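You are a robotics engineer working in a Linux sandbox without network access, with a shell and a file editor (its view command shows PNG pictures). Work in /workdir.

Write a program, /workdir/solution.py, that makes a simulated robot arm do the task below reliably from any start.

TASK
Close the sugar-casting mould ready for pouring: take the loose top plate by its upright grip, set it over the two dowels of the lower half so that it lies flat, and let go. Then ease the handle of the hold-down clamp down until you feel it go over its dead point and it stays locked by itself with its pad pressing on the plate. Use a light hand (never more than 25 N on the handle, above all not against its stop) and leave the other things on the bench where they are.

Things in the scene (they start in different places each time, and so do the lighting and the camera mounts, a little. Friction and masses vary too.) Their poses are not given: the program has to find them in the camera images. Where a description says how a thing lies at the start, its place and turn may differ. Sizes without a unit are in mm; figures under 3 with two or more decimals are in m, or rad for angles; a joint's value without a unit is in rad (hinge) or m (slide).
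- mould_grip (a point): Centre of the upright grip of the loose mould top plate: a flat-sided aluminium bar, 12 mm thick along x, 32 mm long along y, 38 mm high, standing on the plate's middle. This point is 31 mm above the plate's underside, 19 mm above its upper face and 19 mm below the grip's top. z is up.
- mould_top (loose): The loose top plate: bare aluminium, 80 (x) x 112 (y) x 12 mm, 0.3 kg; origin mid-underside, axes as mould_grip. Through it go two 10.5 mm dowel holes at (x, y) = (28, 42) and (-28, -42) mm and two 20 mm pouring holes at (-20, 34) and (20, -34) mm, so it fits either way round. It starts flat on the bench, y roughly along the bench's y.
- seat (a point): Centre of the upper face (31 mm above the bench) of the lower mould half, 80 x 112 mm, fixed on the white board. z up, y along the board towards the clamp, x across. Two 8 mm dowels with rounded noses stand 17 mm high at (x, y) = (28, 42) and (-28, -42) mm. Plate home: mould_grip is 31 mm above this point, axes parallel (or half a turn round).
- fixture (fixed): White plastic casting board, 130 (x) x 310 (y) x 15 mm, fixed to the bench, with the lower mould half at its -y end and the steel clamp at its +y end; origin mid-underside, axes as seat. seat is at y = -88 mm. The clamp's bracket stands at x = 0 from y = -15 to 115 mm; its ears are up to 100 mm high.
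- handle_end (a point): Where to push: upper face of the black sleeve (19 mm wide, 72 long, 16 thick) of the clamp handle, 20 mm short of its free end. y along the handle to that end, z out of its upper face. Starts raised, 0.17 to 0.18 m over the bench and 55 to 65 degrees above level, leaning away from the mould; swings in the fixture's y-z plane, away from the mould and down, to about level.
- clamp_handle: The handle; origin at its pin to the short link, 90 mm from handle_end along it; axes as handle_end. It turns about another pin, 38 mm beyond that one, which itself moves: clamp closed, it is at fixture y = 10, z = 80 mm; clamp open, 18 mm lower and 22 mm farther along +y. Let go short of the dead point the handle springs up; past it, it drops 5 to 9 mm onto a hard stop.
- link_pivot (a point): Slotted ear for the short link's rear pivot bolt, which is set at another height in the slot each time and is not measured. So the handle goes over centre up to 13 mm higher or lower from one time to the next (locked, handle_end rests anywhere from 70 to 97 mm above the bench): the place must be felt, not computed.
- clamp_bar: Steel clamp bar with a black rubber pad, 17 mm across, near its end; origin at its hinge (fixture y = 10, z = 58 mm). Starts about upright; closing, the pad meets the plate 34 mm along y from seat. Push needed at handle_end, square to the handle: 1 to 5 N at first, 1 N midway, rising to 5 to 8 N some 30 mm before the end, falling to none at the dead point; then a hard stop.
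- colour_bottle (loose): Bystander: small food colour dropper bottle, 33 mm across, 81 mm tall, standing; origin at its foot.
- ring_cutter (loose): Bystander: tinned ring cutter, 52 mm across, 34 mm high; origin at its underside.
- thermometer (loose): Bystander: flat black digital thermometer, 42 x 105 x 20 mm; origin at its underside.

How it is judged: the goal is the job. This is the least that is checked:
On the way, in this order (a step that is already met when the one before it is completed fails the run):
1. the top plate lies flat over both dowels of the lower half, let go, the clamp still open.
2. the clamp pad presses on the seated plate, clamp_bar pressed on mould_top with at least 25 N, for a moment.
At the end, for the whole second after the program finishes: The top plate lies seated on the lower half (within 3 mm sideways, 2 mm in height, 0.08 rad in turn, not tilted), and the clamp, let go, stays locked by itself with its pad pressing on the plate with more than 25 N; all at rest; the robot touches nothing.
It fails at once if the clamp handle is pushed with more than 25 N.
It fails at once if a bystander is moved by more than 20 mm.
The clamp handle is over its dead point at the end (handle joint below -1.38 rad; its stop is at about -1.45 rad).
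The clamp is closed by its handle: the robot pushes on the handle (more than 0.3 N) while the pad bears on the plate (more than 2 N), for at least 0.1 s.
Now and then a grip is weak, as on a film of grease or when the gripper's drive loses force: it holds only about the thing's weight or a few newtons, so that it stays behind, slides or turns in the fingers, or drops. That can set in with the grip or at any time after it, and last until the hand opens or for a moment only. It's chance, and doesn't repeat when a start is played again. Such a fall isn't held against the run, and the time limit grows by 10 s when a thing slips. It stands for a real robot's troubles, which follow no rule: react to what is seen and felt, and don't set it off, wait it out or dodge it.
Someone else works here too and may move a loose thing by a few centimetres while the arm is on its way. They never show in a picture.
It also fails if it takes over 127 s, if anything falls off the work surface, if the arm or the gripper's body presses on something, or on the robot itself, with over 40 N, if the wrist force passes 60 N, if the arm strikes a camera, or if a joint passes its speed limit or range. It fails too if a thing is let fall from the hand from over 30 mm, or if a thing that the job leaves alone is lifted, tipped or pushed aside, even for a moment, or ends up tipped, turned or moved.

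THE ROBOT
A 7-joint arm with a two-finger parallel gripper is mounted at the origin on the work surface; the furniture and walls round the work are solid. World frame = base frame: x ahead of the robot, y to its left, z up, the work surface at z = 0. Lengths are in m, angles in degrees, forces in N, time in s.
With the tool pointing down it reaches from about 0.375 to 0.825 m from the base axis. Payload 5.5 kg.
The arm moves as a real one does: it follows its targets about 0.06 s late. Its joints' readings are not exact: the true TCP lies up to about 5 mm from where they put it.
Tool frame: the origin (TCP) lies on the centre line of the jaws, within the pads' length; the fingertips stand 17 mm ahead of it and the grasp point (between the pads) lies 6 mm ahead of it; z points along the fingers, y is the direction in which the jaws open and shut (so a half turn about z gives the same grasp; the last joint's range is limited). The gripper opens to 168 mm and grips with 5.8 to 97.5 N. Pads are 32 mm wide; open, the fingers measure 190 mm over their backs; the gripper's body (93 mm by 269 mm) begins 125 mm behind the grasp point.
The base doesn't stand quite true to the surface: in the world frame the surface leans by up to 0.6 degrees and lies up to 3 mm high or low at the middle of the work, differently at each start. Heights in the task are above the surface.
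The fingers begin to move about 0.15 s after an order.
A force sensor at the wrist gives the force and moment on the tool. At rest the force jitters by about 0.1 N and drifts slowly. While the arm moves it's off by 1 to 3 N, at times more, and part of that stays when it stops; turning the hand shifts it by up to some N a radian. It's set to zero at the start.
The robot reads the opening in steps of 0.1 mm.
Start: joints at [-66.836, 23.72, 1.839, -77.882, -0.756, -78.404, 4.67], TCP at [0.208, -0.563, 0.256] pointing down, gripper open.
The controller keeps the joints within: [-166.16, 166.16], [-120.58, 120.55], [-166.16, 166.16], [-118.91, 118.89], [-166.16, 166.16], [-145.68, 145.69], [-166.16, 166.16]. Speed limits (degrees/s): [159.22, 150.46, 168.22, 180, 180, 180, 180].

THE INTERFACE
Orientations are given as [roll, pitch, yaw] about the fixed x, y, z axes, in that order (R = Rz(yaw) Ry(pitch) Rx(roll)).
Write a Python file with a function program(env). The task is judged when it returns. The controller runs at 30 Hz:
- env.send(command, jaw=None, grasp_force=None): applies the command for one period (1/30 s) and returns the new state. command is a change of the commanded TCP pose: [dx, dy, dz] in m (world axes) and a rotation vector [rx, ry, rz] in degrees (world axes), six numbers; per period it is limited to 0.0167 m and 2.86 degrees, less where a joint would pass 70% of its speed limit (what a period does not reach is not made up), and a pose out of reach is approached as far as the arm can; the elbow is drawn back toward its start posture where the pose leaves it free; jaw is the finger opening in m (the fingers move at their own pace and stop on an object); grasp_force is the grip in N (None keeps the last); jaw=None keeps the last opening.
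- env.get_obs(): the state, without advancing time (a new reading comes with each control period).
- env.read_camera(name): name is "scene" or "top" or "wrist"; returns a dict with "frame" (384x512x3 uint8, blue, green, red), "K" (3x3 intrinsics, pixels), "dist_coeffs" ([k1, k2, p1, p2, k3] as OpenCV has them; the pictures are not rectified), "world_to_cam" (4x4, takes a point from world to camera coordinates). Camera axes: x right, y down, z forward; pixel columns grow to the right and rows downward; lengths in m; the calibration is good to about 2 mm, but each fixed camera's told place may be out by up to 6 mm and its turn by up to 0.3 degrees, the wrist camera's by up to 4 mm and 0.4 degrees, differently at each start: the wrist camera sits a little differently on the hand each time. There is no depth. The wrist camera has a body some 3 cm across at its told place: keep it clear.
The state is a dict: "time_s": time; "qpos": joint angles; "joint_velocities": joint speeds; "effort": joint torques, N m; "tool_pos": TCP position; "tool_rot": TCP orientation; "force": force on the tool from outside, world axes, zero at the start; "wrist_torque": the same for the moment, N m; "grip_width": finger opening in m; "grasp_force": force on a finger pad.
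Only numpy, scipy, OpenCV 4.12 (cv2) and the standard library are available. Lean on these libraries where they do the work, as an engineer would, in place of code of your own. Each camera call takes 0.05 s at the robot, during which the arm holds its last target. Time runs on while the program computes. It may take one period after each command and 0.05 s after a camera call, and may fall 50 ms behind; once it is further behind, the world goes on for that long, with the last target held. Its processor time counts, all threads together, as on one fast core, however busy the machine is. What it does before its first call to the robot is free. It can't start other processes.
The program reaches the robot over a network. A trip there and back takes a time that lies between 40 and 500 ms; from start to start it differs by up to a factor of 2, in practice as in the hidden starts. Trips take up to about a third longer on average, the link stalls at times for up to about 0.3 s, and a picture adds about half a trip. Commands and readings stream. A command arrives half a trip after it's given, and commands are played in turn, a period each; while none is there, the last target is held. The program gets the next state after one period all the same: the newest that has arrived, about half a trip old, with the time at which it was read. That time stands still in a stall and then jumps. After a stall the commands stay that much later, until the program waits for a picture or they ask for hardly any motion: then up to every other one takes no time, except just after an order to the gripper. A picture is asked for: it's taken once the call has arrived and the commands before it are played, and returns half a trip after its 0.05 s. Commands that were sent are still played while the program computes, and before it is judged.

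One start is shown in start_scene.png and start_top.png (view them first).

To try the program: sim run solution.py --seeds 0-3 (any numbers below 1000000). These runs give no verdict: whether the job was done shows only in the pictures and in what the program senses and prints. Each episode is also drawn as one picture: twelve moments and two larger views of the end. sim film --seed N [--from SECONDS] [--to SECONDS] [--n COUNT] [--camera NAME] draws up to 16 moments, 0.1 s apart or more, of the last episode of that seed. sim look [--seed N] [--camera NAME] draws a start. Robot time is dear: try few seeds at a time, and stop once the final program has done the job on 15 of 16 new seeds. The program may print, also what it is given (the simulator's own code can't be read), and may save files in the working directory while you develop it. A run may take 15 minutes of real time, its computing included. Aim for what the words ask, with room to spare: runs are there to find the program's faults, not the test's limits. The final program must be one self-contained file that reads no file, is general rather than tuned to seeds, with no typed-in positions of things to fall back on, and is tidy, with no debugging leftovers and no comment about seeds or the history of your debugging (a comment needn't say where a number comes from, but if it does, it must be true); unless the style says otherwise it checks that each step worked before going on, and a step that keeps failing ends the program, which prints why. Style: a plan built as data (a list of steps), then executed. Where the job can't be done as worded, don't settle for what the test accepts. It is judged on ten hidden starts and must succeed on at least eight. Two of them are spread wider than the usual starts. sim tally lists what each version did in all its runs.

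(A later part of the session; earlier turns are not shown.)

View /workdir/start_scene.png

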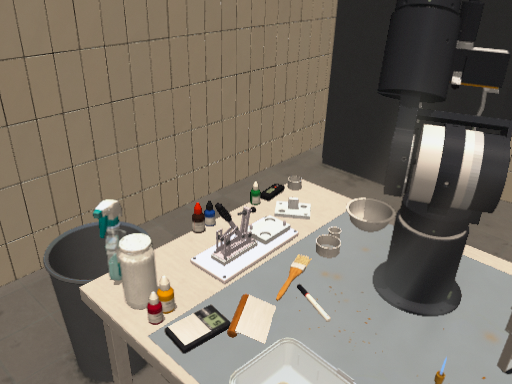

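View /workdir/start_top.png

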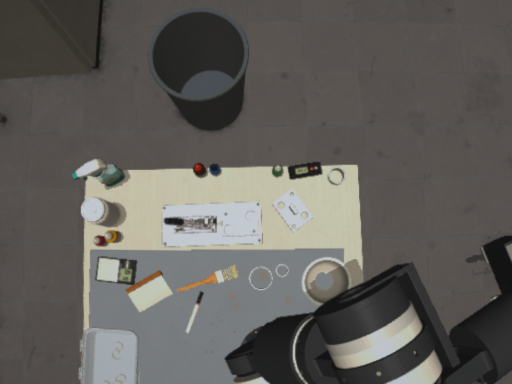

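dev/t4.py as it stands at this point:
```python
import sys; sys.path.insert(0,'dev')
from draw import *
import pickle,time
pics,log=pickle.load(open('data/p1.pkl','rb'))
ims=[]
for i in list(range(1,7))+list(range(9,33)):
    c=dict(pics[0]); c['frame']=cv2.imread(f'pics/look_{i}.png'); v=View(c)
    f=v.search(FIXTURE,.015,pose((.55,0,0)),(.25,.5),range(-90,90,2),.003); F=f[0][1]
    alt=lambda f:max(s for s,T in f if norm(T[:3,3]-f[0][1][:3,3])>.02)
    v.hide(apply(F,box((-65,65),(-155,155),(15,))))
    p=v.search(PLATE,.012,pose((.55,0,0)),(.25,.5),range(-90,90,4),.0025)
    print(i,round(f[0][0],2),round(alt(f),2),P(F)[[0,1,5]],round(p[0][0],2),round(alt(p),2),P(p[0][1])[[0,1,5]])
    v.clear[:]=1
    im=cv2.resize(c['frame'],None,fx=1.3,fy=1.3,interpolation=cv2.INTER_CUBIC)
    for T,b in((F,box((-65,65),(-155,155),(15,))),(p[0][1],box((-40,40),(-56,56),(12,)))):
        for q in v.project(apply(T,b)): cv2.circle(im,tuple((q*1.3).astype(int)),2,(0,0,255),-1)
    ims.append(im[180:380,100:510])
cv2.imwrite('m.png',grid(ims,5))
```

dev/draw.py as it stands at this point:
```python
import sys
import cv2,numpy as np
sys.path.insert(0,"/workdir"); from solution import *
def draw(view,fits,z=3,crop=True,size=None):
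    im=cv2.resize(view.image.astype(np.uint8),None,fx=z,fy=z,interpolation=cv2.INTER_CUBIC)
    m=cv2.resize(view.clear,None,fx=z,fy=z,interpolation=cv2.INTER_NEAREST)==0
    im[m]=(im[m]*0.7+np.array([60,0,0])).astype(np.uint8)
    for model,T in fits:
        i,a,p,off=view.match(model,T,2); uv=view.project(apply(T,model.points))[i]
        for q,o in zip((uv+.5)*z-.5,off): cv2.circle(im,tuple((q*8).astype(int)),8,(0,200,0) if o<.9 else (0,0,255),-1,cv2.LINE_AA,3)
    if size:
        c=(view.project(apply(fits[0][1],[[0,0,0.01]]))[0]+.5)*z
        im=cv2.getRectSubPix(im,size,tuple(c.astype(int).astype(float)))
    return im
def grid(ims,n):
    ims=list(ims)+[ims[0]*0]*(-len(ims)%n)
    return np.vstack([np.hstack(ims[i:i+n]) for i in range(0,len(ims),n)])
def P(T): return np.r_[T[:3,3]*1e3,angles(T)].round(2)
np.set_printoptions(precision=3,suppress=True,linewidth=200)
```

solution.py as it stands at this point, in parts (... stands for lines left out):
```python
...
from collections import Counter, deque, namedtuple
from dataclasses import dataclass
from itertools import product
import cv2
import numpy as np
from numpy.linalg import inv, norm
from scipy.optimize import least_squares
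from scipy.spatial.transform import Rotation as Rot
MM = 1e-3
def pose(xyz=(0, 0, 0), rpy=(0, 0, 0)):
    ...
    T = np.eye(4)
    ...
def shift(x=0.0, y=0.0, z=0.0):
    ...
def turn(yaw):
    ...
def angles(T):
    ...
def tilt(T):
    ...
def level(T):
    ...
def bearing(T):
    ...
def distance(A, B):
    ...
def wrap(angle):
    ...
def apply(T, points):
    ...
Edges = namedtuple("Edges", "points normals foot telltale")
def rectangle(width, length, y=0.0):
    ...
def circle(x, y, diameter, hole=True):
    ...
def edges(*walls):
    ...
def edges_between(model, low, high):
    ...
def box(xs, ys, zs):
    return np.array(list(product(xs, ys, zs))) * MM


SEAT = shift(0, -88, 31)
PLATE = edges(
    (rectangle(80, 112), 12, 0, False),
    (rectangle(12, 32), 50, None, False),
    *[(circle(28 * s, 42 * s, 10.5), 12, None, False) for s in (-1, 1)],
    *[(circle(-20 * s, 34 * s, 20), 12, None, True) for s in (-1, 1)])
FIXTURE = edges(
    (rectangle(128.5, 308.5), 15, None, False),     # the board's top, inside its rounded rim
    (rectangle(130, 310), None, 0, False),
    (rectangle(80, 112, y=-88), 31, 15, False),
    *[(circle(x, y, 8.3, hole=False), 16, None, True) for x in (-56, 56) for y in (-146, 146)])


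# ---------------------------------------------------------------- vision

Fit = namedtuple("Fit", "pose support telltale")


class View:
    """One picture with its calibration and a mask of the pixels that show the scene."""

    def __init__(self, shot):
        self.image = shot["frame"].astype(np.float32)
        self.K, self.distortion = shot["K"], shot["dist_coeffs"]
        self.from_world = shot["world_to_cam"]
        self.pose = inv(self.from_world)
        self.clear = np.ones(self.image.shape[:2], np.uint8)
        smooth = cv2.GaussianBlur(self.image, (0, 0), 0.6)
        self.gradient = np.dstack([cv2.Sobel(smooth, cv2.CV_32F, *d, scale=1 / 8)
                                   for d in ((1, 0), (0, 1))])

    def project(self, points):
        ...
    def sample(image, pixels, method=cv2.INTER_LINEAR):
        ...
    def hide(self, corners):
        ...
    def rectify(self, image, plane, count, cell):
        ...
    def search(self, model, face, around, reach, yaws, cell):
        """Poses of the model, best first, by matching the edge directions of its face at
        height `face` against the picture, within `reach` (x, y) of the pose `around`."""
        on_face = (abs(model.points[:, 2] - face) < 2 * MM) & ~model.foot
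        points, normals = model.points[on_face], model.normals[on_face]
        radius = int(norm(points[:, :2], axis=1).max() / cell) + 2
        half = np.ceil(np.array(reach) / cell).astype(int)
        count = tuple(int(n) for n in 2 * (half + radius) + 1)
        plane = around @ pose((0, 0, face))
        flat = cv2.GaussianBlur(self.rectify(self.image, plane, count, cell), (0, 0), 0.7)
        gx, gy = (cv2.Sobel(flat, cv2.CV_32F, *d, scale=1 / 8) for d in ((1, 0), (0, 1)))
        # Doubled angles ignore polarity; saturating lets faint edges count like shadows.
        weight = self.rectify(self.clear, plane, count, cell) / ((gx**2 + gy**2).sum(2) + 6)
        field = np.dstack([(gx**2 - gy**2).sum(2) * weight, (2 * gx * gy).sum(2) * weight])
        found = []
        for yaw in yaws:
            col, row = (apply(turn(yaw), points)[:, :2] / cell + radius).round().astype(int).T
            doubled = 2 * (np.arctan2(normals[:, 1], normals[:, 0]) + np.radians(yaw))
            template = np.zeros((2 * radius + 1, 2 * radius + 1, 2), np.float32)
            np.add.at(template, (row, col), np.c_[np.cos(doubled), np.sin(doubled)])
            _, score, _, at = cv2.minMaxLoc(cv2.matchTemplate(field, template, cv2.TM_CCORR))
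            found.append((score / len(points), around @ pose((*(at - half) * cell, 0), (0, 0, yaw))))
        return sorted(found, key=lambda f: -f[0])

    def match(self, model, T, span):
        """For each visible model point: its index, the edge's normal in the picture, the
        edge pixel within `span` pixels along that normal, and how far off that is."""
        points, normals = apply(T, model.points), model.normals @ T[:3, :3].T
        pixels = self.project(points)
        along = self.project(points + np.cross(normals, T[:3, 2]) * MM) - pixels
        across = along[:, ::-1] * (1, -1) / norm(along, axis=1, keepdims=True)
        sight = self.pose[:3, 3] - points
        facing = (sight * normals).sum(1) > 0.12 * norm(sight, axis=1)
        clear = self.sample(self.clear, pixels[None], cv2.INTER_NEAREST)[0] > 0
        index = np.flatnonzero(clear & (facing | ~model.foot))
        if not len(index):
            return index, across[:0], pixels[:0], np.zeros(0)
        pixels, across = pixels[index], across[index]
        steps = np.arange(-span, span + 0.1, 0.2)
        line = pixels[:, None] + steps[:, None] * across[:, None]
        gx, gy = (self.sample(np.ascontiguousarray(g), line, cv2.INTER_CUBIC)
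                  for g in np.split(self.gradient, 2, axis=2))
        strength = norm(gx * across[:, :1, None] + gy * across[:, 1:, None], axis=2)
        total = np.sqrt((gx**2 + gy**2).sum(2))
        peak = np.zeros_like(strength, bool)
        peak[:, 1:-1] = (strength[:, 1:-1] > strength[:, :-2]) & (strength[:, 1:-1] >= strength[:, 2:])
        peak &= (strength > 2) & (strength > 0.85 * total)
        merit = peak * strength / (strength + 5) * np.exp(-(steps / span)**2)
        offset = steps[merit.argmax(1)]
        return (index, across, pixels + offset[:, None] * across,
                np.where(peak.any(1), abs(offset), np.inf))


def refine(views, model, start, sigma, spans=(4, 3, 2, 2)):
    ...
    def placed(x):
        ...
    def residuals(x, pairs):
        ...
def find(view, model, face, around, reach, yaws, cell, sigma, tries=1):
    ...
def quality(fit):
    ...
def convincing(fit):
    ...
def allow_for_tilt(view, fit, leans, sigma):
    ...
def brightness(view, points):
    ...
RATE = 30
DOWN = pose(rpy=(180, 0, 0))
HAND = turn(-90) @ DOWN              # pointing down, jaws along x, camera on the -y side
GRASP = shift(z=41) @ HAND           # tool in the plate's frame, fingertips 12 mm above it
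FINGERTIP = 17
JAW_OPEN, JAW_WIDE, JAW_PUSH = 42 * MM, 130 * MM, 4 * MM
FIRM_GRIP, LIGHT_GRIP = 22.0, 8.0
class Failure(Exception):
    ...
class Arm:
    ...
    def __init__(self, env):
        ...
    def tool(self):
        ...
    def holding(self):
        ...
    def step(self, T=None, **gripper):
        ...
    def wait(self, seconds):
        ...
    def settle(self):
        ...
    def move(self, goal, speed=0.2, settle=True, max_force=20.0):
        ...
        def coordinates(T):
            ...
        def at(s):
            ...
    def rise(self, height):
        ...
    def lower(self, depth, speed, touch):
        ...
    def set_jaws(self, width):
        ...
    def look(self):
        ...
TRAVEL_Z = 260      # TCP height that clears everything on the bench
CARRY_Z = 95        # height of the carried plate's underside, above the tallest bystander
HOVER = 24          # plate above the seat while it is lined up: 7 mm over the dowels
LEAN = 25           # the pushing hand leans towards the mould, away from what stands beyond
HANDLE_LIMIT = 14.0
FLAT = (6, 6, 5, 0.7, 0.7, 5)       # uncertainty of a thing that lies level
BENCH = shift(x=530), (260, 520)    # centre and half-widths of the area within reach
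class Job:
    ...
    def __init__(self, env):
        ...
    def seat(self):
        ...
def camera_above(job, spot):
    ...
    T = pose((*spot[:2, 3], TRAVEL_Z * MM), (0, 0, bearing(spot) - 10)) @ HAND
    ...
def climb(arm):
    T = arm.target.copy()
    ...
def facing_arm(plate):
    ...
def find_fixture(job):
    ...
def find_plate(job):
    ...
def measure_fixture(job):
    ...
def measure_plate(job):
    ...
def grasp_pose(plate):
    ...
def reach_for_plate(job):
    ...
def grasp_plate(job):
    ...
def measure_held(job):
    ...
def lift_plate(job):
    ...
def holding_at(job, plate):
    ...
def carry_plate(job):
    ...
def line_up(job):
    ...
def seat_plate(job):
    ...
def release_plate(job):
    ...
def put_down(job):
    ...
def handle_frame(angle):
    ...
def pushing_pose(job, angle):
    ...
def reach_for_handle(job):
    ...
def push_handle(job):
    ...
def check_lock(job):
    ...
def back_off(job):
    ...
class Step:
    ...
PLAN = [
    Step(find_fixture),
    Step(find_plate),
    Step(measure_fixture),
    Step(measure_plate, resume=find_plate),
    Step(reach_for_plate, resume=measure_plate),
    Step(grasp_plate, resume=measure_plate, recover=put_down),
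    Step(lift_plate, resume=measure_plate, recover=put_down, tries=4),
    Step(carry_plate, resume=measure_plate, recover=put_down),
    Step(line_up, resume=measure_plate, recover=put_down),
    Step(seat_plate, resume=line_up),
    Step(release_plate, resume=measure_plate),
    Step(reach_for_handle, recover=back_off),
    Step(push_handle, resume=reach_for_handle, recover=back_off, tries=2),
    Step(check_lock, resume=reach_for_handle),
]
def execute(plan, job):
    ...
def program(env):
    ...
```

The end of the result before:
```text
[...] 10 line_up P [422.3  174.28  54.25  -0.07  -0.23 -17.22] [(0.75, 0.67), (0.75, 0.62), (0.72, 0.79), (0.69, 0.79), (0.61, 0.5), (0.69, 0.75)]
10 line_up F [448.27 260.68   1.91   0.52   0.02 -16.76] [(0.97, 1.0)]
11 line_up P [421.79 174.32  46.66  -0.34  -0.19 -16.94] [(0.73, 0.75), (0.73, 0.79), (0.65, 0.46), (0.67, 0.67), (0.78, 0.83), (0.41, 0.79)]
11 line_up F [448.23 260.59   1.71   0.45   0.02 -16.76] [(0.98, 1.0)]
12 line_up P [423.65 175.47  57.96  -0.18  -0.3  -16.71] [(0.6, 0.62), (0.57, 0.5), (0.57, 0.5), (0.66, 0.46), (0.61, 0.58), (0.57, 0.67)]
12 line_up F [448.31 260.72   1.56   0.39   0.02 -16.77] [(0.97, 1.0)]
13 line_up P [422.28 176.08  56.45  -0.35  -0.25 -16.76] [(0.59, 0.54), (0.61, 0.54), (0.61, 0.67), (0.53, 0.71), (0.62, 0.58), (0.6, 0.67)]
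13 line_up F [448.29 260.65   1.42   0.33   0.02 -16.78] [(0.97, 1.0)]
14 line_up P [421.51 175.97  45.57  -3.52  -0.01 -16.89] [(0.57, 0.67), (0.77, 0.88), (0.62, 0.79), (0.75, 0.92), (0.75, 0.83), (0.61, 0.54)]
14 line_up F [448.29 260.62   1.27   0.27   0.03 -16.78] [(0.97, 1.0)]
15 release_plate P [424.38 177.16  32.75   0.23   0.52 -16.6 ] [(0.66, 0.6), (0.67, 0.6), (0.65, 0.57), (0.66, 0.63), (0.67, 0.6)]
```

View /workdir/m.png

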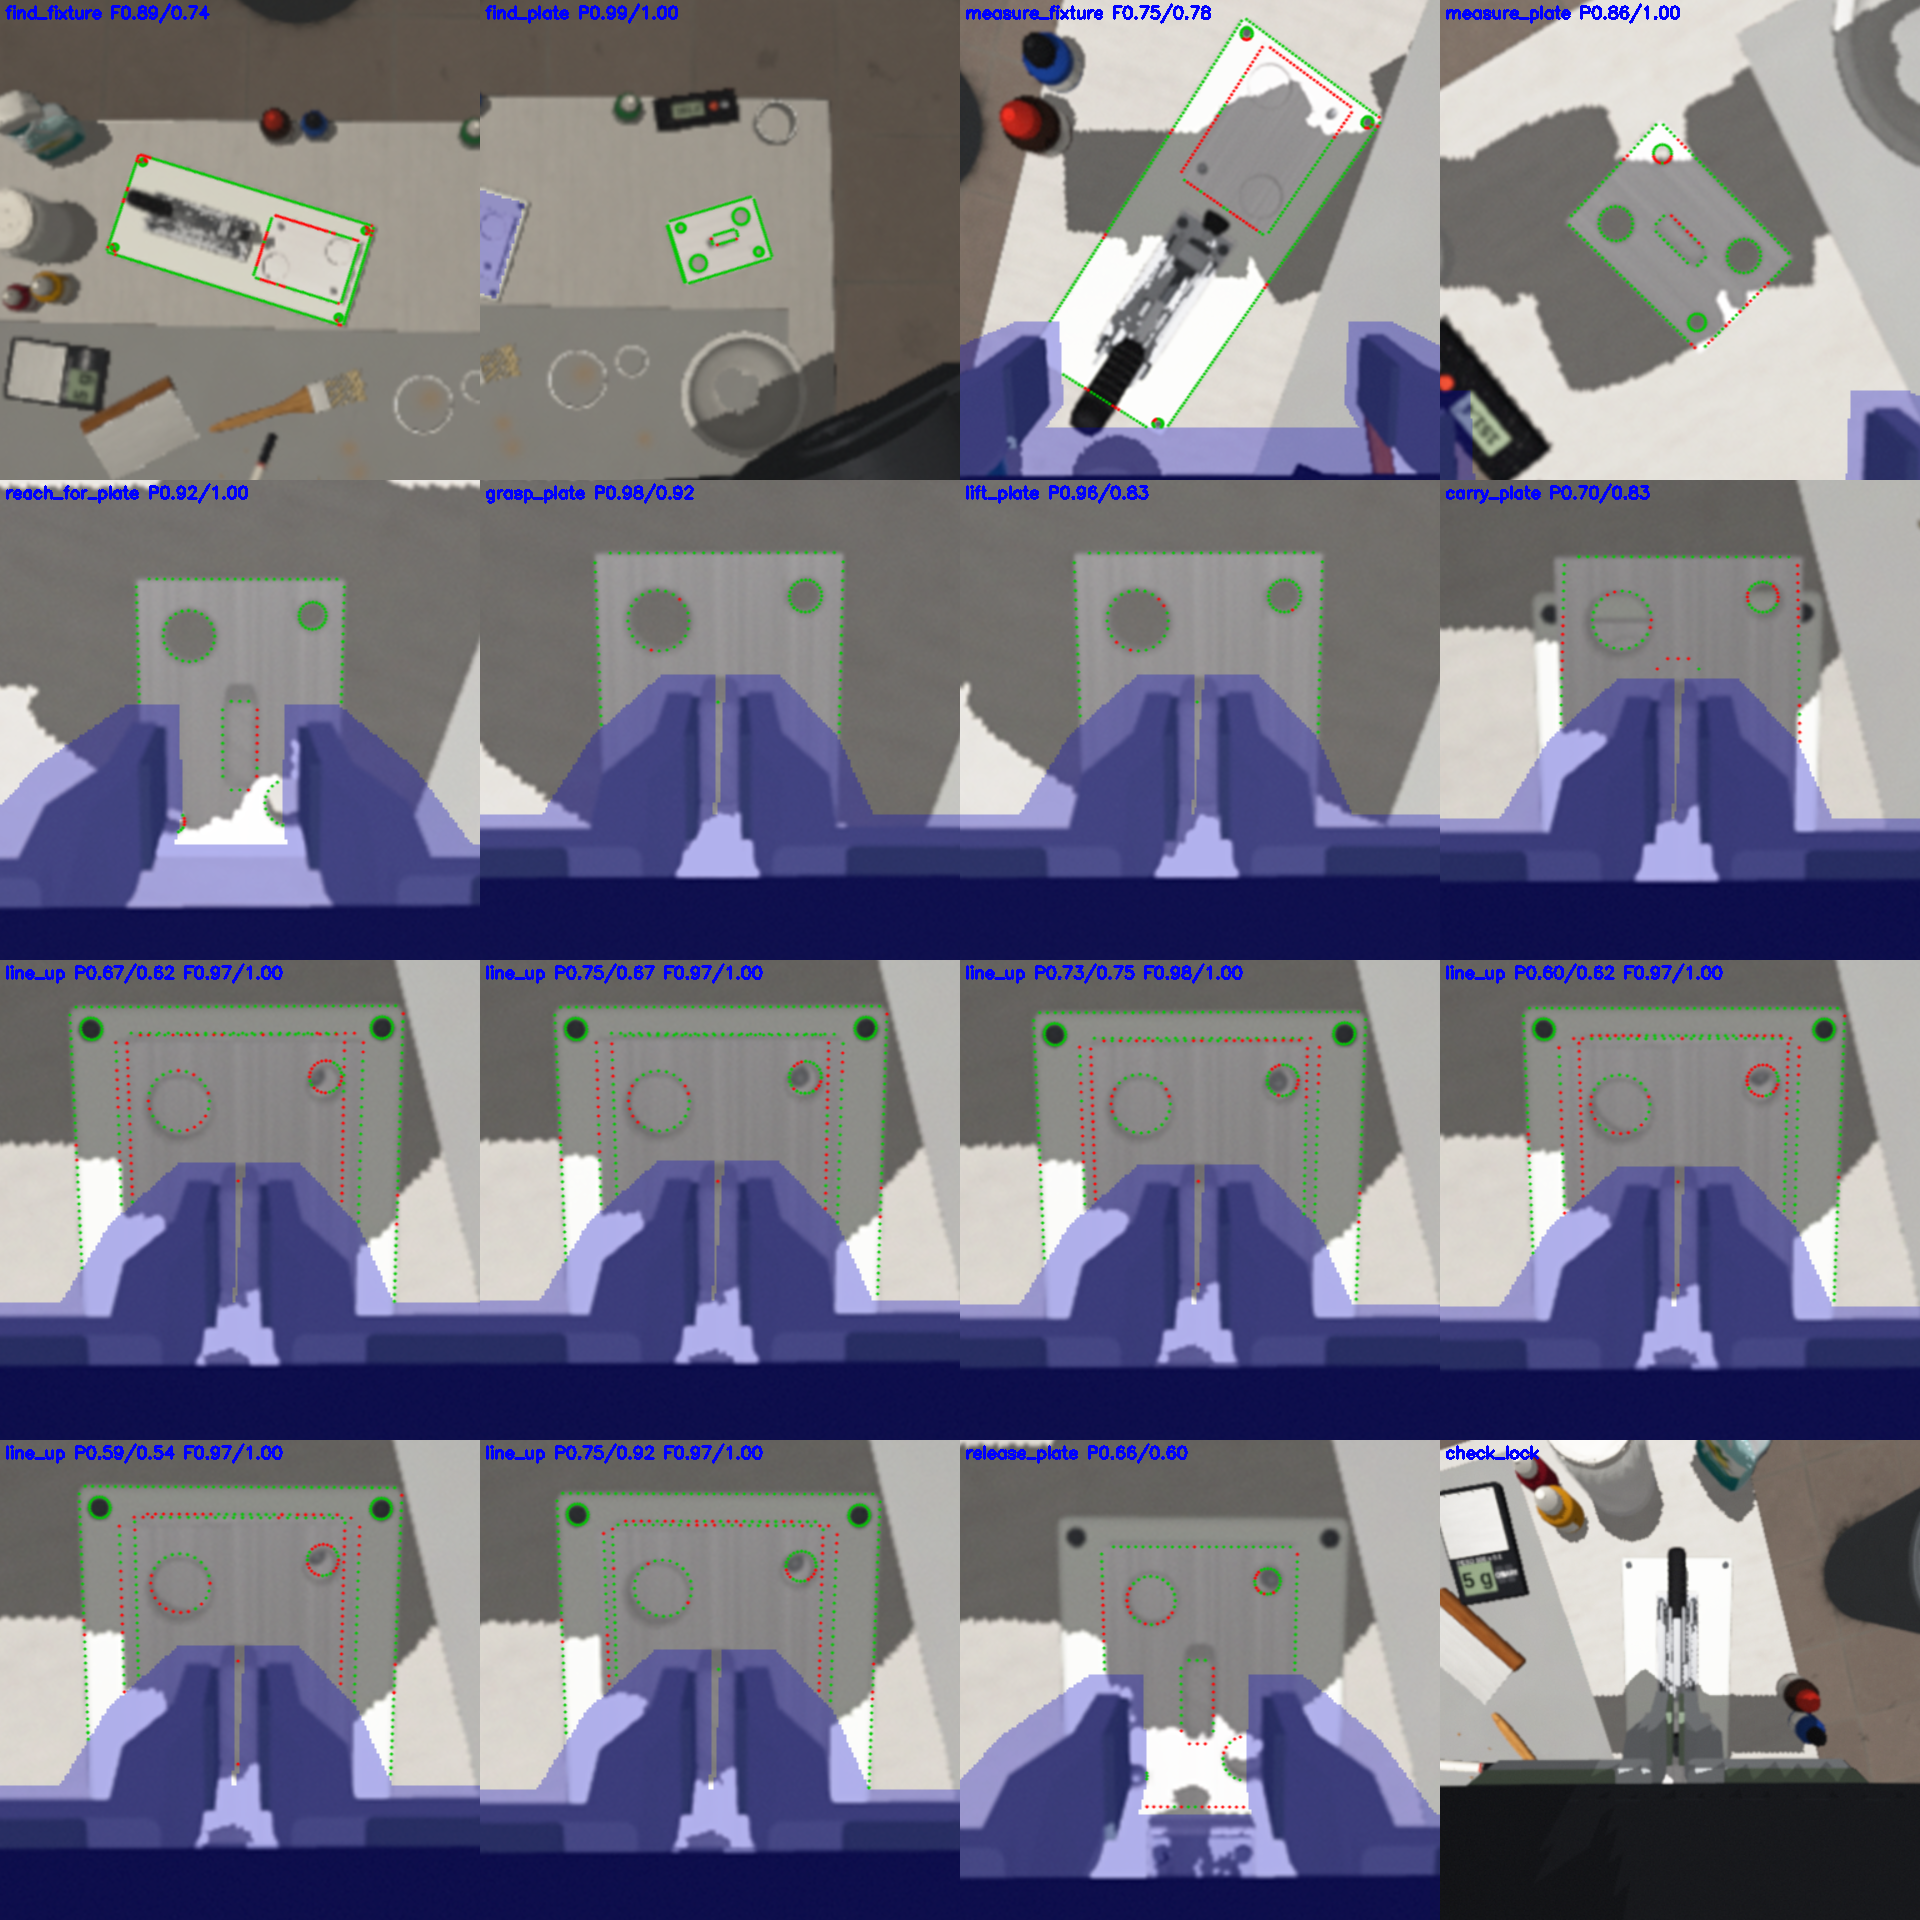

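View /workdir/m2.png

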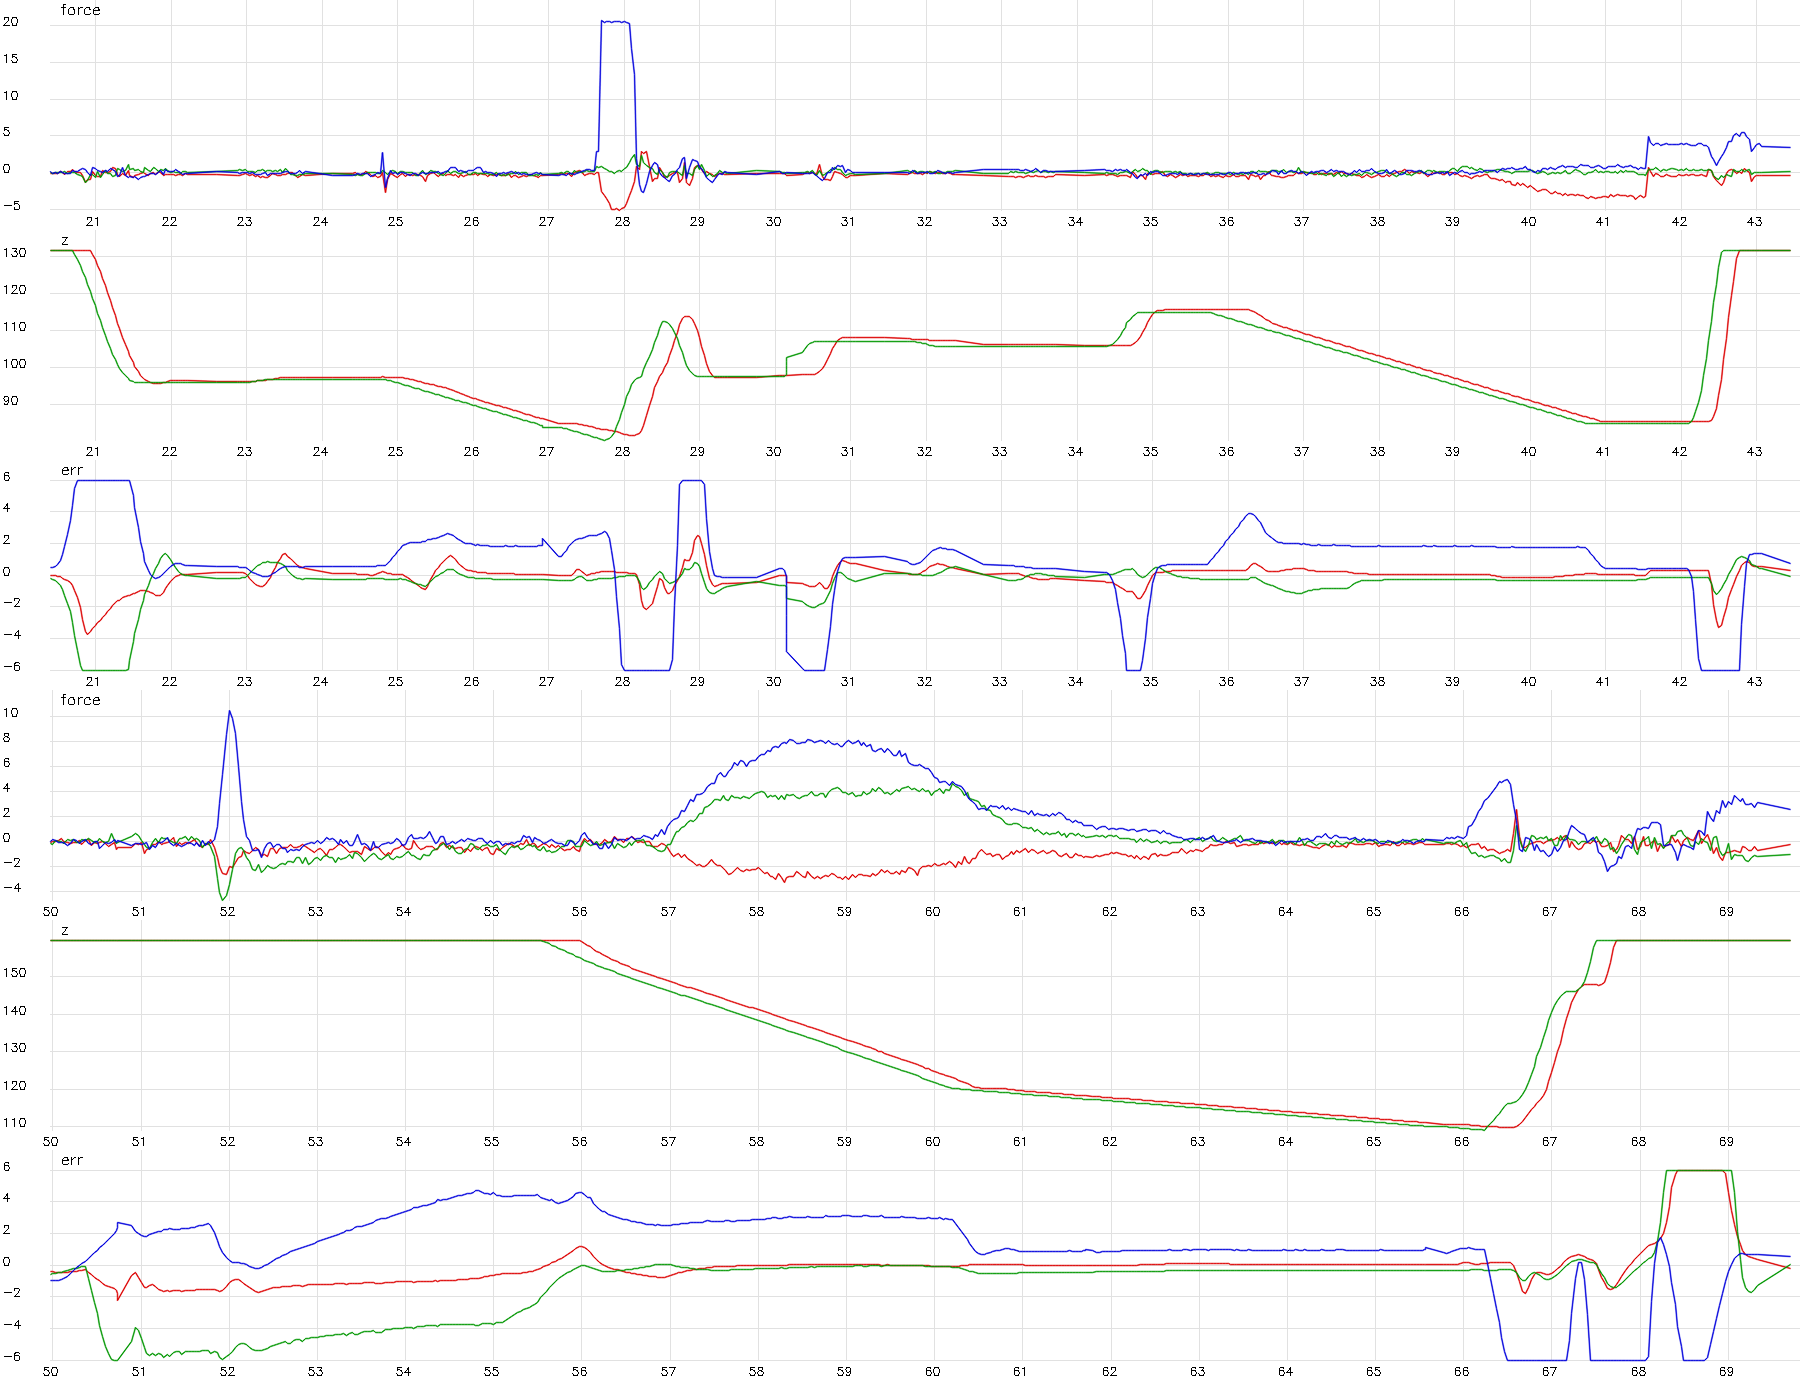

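```bash
cd /workdir; cp data/306.88.pkl data/a0.pkl; cat > dev/t8.py <<'E'
import sys; sys.path.insert(0,'dev')
from draw import *
import pickle
D=pickle.load(open('data/a0.pkl','rb'))
for l in D['log']:
    if 24.0<l[2]['time_s']<25.1 or 13.3<l[2]['time_s']<14: print(l[0],l[2]['time_s'],l[2]['force'],round(l[2]['grasp_force'],2),l[2]['grip_width'])
ims=[];ch=[]
for i in (7,8,10,11):
    f=D['pics'][i][2]['frame'][120:240,170:335].astype(np.float32)
    ims.append(cv2.resize(np.clip(f*3-260,0,255).astype(np.uint8),None,fx=3,fy=3,interpolation=cv2.INTER_CUBIC))
    y=f.mean(2,keepdims=True); ch.append(cv2.resize(np.clip((f-y)*15+128,0,255).astype(np.uint8),None,fx=3,fy=3,interpolation=cv2.INTER_CUBIC))
    p=f[2:12,20:60]; print(p.std((0,1)),(p-p.mean(2,keepdims=True)).std((0,1)))
cv2.imwrite('m.png',grid(ims+ch,4))
E
python3 dev/t8.py
```

View /workdir/m.png

```text
grasp_plate 13.325 [ 0.11  -0.499 -0.363] 0.0 0.041976
grasp_plate 13.3583 [ 0.107 -0.215 -0.255] 0.0 0.041976
grasp_plate 13.3917 [ 0.295 -0.303 -0.014] 0.0 0.041976
grasp_plate 13.425 [ 0.021 -0.213 -0.059] 0.0 0.041976
grasp_plate 13.4583 [-0.045 -0.162 -0.171] 0.0 0.041976
grasp_plate 13.4917 [-0.167 -0.139 -0.107] 0.0 0.041976
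grasp_plate 13.525 [ 0.059 -0.289  0.071] 0.0 0.041976
grasp_plate 13.5583 [-0.086 -0.285 -0.007] 0.0 0.041976
grasp_plate 13.5917 [ 0.033 -0.186 -0.14 ] 0.0 0.041976
grasp_plate 13.6167 [ 0.047 -0.155 -0.082] 0.0 0.041976
grasp_plate 13.6583 [ 0.188 -0.367 -0.06 ] 0.0 0.041976
grasp_plate 13.6917 [ 0.182 -0.076  0.051] 0.0 0.041976
grasp_plate 13.7167 [-0.037 -0.245 -0.202] 0.0 0.041976
grasp_plate 13.7583 [ 0.084 -0.249 -0.225] 0.0 0.041976
grasp_plate 13.7917 [-0.037 -0.417 -0.167] 0.0 0.040386
grasp_plate 13.825 [ 0.087 -0.31  -0.14 ] 0.0 0.035934
grasp_plate 13.8583 [-0.082 -0.379 -0.229] 0.0 0.030104
grasp_plate 13.8917 [ 0.132 -0.028 -0.251] 0.0 0.023426
grasp_plate 13.925 [ 0.045 -0.332  0.058] 0.0 0.016536
grasp_plate 13.9583 [-0.886 -0.202  3.339] 21.44 0.011872
grasp_plate 13.9917 [0.319 0.591 7.311] 21.99 0.011872
line_up 24.1333 [ 4.959 -2.856 -4.247] 21.99 0.011872
seat_plate 24.4 [ 4.948 -3.013 -4.206] 21.99 0.011872
seat_plate 24.4333 [ 5.153 -3.026 -4.084] 21.99 0.011872
seat_plate 24.4667 [ 4.925 -2.963 -4.002] 21.99 0.011872
seat_plate 24.5 [ 4.916 -3.068 -4.1  ] 21.99 0.011872
seat_plate 24.5333 [ 4.913 -3.064 -4.01 ] 21.99 0.011872
seat_plate 24.5667 [ 5.223 -2.815 -3.964] 8.64 0.011978
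seat_plate 24.6 [ 5.131 -2.732 -3.999] 8.0 0.011978
seat_plate 24.6333 [ 4.861 -2.646 -4.333] 8.0 0.011978
seat_plate 24.6667 [ 4.622 -2.723 -4.174] 8.0 0.011978
seat_plate 24.7 [ 4.71  -2.666 -4.053] 8.0 0.011978
seat_plate 24.7333 [ 4.51  -2.834 -3.802] 8.0 0.011978
seat_plate 24.7667 [ 4.608 -2.831 -3.97 ] 8.0 0.011978
seat_plate 24.8 [ 5.137 -2.452 -1.026] 8.0 0.011978
seat_plate 24.8333 [ 2.423 -2.743 -5.895] 7.99 0.011978
seat_plate 24.8667 [ 4.115 -2.905 -4.671] 8.0 0.011978
seat_plate 24.9 [ 5.056 -2.502 -3.562] 8.0 0.011978
seat_plate 24.9333 [ 4.906 -2.392 -3.893] 8.0 0.011978
seat_plate 24.9667 [ 4.6   -2.58  -3.855] 8.0 0.011978
seat_plate 25.0 [ 4.49  -2.763 -4.061] 8.0 0.011978
seat_plate 25.0333 [ 4.843 -2.555 -3.775] 8.0 0.011978
seat_plate 25.0667 [ 4.973 -2.535 -3.812] 8.0 0.011978
[1.193 1.341 1.166] [0.454 0.52  0.49 ]
[1.24  1.172 1.263] [0.549 0.522 0.503]
[2.17  2.191 2.009] [0.568 0.586 0.562]
[1.352 1.169 1.343] [0.562 0.558 0.515]
```

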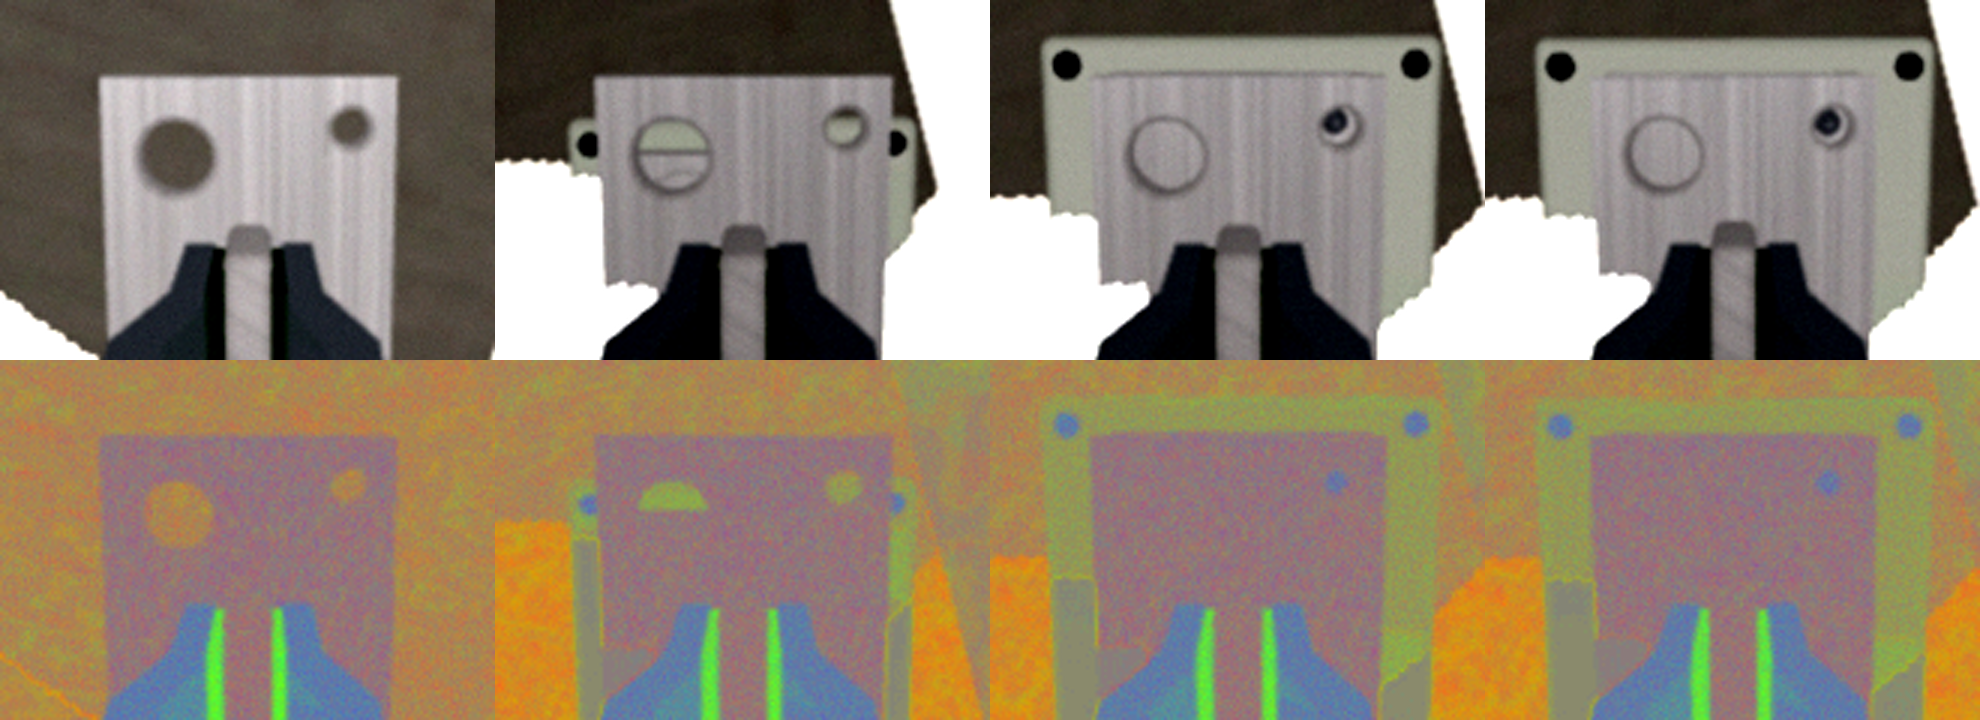

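```bash
cd /workdir; cat > dev/ed.py <<'E'
s=open('/workdir/solution.py').read()
def rep(a,b):
    global s
    assert s.count(a)==1,(s.count(a),a); s=s.replace(a,b)
def between(a,b,new):
    global s
    i=s.index(a); j=s.index(b,i); s=s[:i]+new+s[j:]
def save(): open('/workdir/solution.py','w').write(s)
E
python3 - <<'E'
import sys; sys.path.insert(0,'dev')
from ed import *
rep('''        self.image = shot["frame"].astype(np.float32)
''','''        frame = shot["frame"].astype(np.float32)
        grey = frame.mean(2, keepdims=True)
        self.image = grey + COLOUR_GAIN * (frame - grey)
''')
rep('''Fit = namedtuple(''','''COLOUR_GAIN = 4     # aluminium, board and bench differ more reliably in tint than in brightness

Fit = namedtuple(''')
rep("10.5), 12, None","10.5), 12, 0"); rep("20), 12, None","20), 12, 0")
rep("(strength > 2)","(strength > 2.5)"); rep("sum(2) + 6)","sum(2) + 10)")
save()
E
sed -i 's/view.image.astype(np.uint8)/np.clip(view.image,0,255).astype(np.uint8)/' dev/draw.py
cat > dev/t9.py <<'E'
import sys; sys.path.insert(0,'dev')
from draw import *
import solution as S, pickle
D=pickle.load(open('data/a0.pkl','rb'))
mount=inv(pose(D['log'][0][2]['tool_pos'],D['log'][0][2]['tool_rot']))@inv(D['pics'][0][2]['world_to_cam'])
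for g in (1,3,4,6):
    S.COLOUR_GAIN=g; print('gain',g)
    for i in range(6,16):
        c=D['pics'][i][2]; v=View(c); v.clear=np.unpackbits([f for f in D['fits'] if f[0]==i][0][5]).reshape(384,512)
        tool=v.pose@inv(mount); e=tool@inv(GRASP)@shift(z=-55 if i==15 else 0)
        fs=[find(v,PLATE,12,e@shift(z=-s),(12,12),(-2,0,2),1,(6,6,10,.7,.7,2))[0] for s in(0,10,20)]
        f=max(fs,key=quality); t=max((refine([v],PLATE,f.pose@pose(rpy=(r,0,0)),(6,6,10,10,.7,2),(6,4,3,2,2)) for r in(-8,8)),key=quality)
        print(i,P(inv(e)@f.pose),np.round(f[1:],2),np.round([quality(k) for k in fs],2),'tilt',round(quality(t),2),round(tilt(t.pose),1))
E
python3 dev/t9.py
cat > dev/t4.py <<'E'
import sys; sys.path.insert(0,'dev')
from draw import *
import pickle,time
pics,log=pickle.load(open('data/p1.pkl','rb'))
for i in list(range(1,7))+list(range(9,33)):
    c=dict(pics[0]); c['frame']=cv2.imread(f'pics/look_{i}.png'); v=View(c)
    f=find(v,edges_between(FIXTURE,14,17),15,*BENCH,range(-90,90,2),3,FLAT,tries=3); F=f[0].pose
    br=box(range(-16,17,4),range(40,111,5),(40,)); b=[brightness(v,apply(T,br)) for T in (level(F),level(F)@turn(180))]
    v.hide(apply(F,box((-60,60),(-150,150),(15,))))
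    p=find(v,PLATE,12,*BENCH,range(-90,90,4),2.5,FLAT,tries=6)
    print(i,P(F)[[0,1,5]],np.round(f[0][1:],2),round(quality(f[1]),2),np.round(b),P(p[0].pose)[[0,1,5]],np.round(p[0][1:],2),round(quality(p[1]),2))
E
python3 dev/t4.py; sim film --seed 0 --from 51 --to 66 --n 6 --camera scene
```

```text
gain 1
6 [ 0.03  0.08 -0.14  0.23 -0.05  0.26] [0.87 0.66] [1.2  1.2  0.63] tilt 1.37 3.8
7 [-0.02  0.06 -0.33  0.07  0.04  0.27] [0.86 0.62] [1.17 1.17 0.59] tilt 1.3 3.0
8 [-0.2   0.15 -0.85 -0.08 -0.17  0.46] [0.69 0.59] [0.98 0.99 0.91] tilt 1.0 0.5
9 [ 0.03  0.82 -2.63 -0.05  0.01  0.29] [0.67 0.81] [0.83 1.07 0.83] tilt 1.08 2.3
10 [-0.04 -1.5  -2.09  0.06 -0.06 -0.14] [0.69 0.56] [0.95 0.97 0.9 ] tilt 1.13 7.3
11 [-0.02 -1.11 -9.52 -0.17 -0.12 -0.01] [0.68 0.62] [0.9  0.99 0.85] tilt 1.1 6.1
12 [ 0.02 -1.67 -9.03 -0.08  0.17 -0.15] [0.6  0.59] [0.56 0.89 0.73] tilt 0.92 1.8
13 [ -1.02   0.38 -17.27   0.1   -0.02   0.07] [0.56 0.61] [0.48 0.68 0.87] tilt 0.87 6.7
14 [ -0.89   0.03 -17.6    0.07   0.08  -0.45] [0.63 0.71] [0.55 0.76 0.98] tilt 1.03 6.9
15 [ -0.27   0.74 -12.23   0.01   0.53  -0.04] [0.62 0.68] [0.88 0.96 0.92] tilt 0.96 0.7
gain 3
6 [ 0.05  0.06 -0.09  0.19 -0.08  0.25] [0.9  0.75] [1.28 1.28 0.67] tilt 1.39 3.3
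7 [ 0.    0.05 -0.22  0.13  0.01  0.24] [0.86 0.66] [1.19 1.19 0.61] tilt 1.33 3.5
8 [-0.21  0.14 -0.84 -0.04 -0.16  0.46] [0.7  0.59] [0.99 1.   0.78] tilt 1.06 9.6
9 [ 0.22 -2.06 -0.85  0.01  0.   -0.14] [0.73 0.56] [0.99 1.02 0.83] tilt 1.02 5.9
10 [ 0.09 -1.56 -1.01  0.   -0.03  0.01] [0.79 0.59] [1.08 1.08 0.93] tilt 1.15 6.2
11 [-0.07 -1.04 -9.04 -0.12 -0.1   0.38] [0.79 0.59] [1.09 1.05 0.99] tilt 1.22 6.8
12 [-0.04 -1.88 -8.75 -0.08  0.16  0.12] [0.64 0.59] [0.56 0.94 0.74] tilt 0.98 2.8
13 [ 0.02 -1.87 -8.55  0.08 -0.02  0.23] [0.64 0.62] [0.5  0.96 0.71] tilt 0.96 1.2
14 [-0.02 -1.06 -8.34 -0.    0.09  0.31] [0.73 0.62] [1.04 1.03 1.03] tilt 1.05 0.4
15 [ -0.33   0.63 -12.2   -0.07   0.52  -0.09] [0.66 0.62] [0.9  0.97 0.95] tilt 0.97 0.7
gain 4
6 [ 0.07  0.05 -0.06  0.24 -0.07  0.21] [0.9  0.81] [1.31 1.31 0.71] tilt 1.37 3.1
7 [ 0.    0.05 -0.26  0.13  0.    0.24] [0.87 0.69] [1.17 1.22 0.61] tilt 1.33 3.3
8 [-0.2   0.13 -0.74 -0.03 -0.16  0.42] [0.7  0.59] [1.   1.   0.79] tilt 1.0 0.4
9 [ 0.21 -1.93 -0.66 -0.03 -0.   -0.25] [0.76 0.62] [1.05 1.07 0.88] tilt 1.03 3.0
10 [ 0.1  -1.55 -1.02 -0.01 -0.04  0.  ] [0.78 0.59] [1.08 1.08 0.87] tilt 1.18 3.2
11 [-0.05 -0.9  -8.72 -0.12 -0.07  0.19] [0.77 0.59] [1.07 1.05 0.97] tilt 1.2 7.1
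12 [-0.08 -2.05 -8.63 -0.08  0.16  0.11] [0.64 0.59] [0.92 0.94 0.76] tilt 0.94 1.4
13 [-0.02 -2.01 -8.3   0.13 -0.03  0.26] [0.63 0.53] [0.89 0.89 0.71] tilt 0.86 6.5
14 [-0.09 -1.25 -8.25 -0.01  0.06  0.45] [0.73 0.62] [1.04 1.04 0.94] tilt 1.03 6.7
15 [ -0.31   0.53 -11.86  -0.06   0.56  -0.06] [0.65 0.61] [0.89 0.96 0.94] tilt 0.96 0.8
gain 6
6 [ 0.06  0.07  0.01  0.25 -0.09  0.26] [0.92 0.88] [1.35 1.36 0.71] tilt 1.41 4.0
7 [ 0.    0.07 -0.21  0.19 -0.01  0.21] [0.87 0.66] [1.2  1.2  0.61] tilt 1.31 3.2
8 [-0.19  0.11 -0.74  0.02 -0.16  0.41] [0.71 0.59] [1.01 1.01 0.81] tilt 1.01 0.3
9 [ 0.2  -1.91 -0.34 -0.1   0.02 -0.3 ] [0.78 0.62] [1.09 1.09 0.92] tilt 1.06 2.1
10 [ 0.09 -1.5  -0.98 -0.01 -0.04 -0.02] [0.76 0.59] [1.06 1.06 0.9 ] tilt 1.16 5.2
11 [-0.02 -0.75 -9.05 -0.14 -0.09  0.02] [0.75 0.5 ] [0.99 0.99 1.  ] tilt 1.11 7.4
12 [-0.06 -2.29 -8.38 -0.05  0.14  0.24] [0.61 0.56] [0.89 0.89 0.75] tilt 0.9 1.2
13 [-0.2  -2.3  -8.15  0.16 -0.06  0.65] [0.61 0.5 ] [0.86 0.86 0.84] tilt 0.83 5.5
14 [-0.03 -1.45 -7.87  0.   -0.02  0.25] [0.73 0.59] [1.02 1.02 0.95] tilt 1.02 6.4
15 [-0.35 -0.12 -9.94  0.04  0.42  0.31] [0.66 0.63] [0.97 0.97 0.94] tilt 0.93 2.8
1 [453.7  257.86 -16.86] [0.88 0.74] 0.51 [ 93. 208.] [ 422.67 -145.78   16.71] [0.98 0.93] 0.49
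2 [476.02 272.5   16.51] [0.87 0.79] 0.67 [ 80. 164.] [ 492.72 -195.88  -65.96] [0.98 1.  ] 0.55
3 [454.25 271.59 -12.47] [0.87 0.78] 0.52 [ 92. 188.] [464.69 -84.79 -42.24] [0.93 0.81] 0.65
4 [489.24 242.7    3.73] [0.9  0.78] 0.34 [ 92. 203.] [ 426.11 -132.95   72.83] [0.96 0.92] 0.55
5 [452.88 213.11 -12.69] [0.98 0.99] 0.6 [100. 199.] [430.62 -73.3  -11.01] [0.96 1.  ] 0.47
6 [470.23 243.27  -6.34] [0.97 0.96] 0.41 [121. 196.] [469.24 -58.14  74.48] [0.96 0.95] 0.57
9 [456.69 202.51  -5.36] [0.93 1.  ] 0.46 [104. 170.] [ 468.73 -170.84  -57.83] [0.92 0.94] 0.58
10 [498.69 310.84  -8.25] [0.93 0.97] 0.53 [ 82. 176.] [472.6   26.74 -43.43] [0.96 0.96] 0.49
11 [408.63 216.86  11.58] [0.93 0.72] 0.36 [119. 204.] [ 424.82 -119.78   33.65] [0.96 1.  ] 0.58
12 [476.71 177.42   9.08] [0.68 0.28] 0.43 [103. 195.] [ 444.63 -101.73   12.86] [0.98 1.  ] 0.55
13 [469.8 208.8 -10.4] [0.97 0.96] 0.48 [117. 214.] [ 498.41 -181.86   78.75] [0.96 0.97] 0.54
14 [430.41 196.72 -16.63] [0.93 0.8 ] 0.49 [ 98. 171.] [ 354.95 -204.25   72.92] [0.94 0.87] 0.53
15 [475.78 248.06 -12.62] [0.93 0.97] 0.46 [105. 198.] [ 431.87 -156.11  -46.59] [0.97 1.  ] 0.57
16 [504.56 250.41  -7.03] [0.91 0.75] 0.49 [109. 211.] [506.09  -1.25   5.11] [0.98 0.96] 0.54
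17 [466.08 166.27  13.92] [0.93 0.88] 0.46 [112. 192.] [ 408.08 -152.77  -30.8 ] [0.9  0.85] 0.55
18 [458.57 215.33 -15.08] [0.94 0.97] 0.49 [124. 194.] [456.74 -64.01 -78.25] [0.84 0.65] 0.6
19 [449.8  231.05  -4.9 ] [0.94 1.  ] 0.37 [106. 199.] [ 428.93 -166.55  -17.21] [0.97 1.  ] 0.55
20 [448.81 279.66  -3.28] [0.88 0.7 ] 0.43 [ 84. 171.] [ 447.75 -139.2    -9.49] [0.96 0.9 ] 0.52
21 [469.76 253.63 -13.67] [0.63 0.61] 0.45 [ 91. 197.] [466.22 -55.88 -22.94] [0.98 0.95] 0.62
22 [478.26 243.44 -13.82] [0.97 1.  ] 0.49 [108. 195.] [424.87 -94.25  82.61] [0.92 1.  ] 0.56
23 [474.05 260.63   2.17] [0.89 0.88] 0.47 [75. 97.] [ 488.57 -142.37   74.32] [0.87 0.82] 0.59
24 [454.04 294.64 -15.51] [0.87 0.93] 0.53 [ 92. 183.] [ 379.29 -166.21  -47.63] [0.97 0.97] 0.48
25 [443.55 235.6    4.65] [0.97 0.99] 0.56 [120. 203.] [ 431.17 -149.31   87.59] [0.97 1.  ] 0.54
26 [492.33 286.63 -14.72] [0.78 0.73] 0.46 [ 87. 130.] [ 461.58 -138.98  -59.84] [0.9  0.75] 0.47
27 [486.87 134.34   0.25] [0.89 0.92] 0.44 [ 95. 174.] [ 469.74 -161.84  -51.09] [0.71 0.71] 0.47
28 [482.41 185.06  -5.52] [0.93 0.9 ] 0.4 [ 93. 168.] [452.63 -75.74 -57.92] [0.93 0.91] 0.55
29 [464.26 261.07   7.65] [0.94 0.91] 0.58 [102. 199.] [ 481.74 -204.02   70.51] [0.89 0.92] 0.62
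30 [464.22 235.64  -7.11] [0.88 0.93] 0.52 [ 81. 172.] [467.07 -41.43 -91.52] [0.99 1.  ] 0.53
31 [424.45 278.84 -14.62] [0.88 0.79] 0.45 [106. 200.] [ 490.29 -139.16  -50.07] [0.96 0.94] 0.53
32 [445.9  136.76  -7.98] [0.99 0.98] 0.46 [115. 196.] [ 372.7  -179.55  -90.16] [0.87 0.93] 0.56
picture: /workdir/pics/part_1_0.png
```

View /workdir/pics/part_1_0.png

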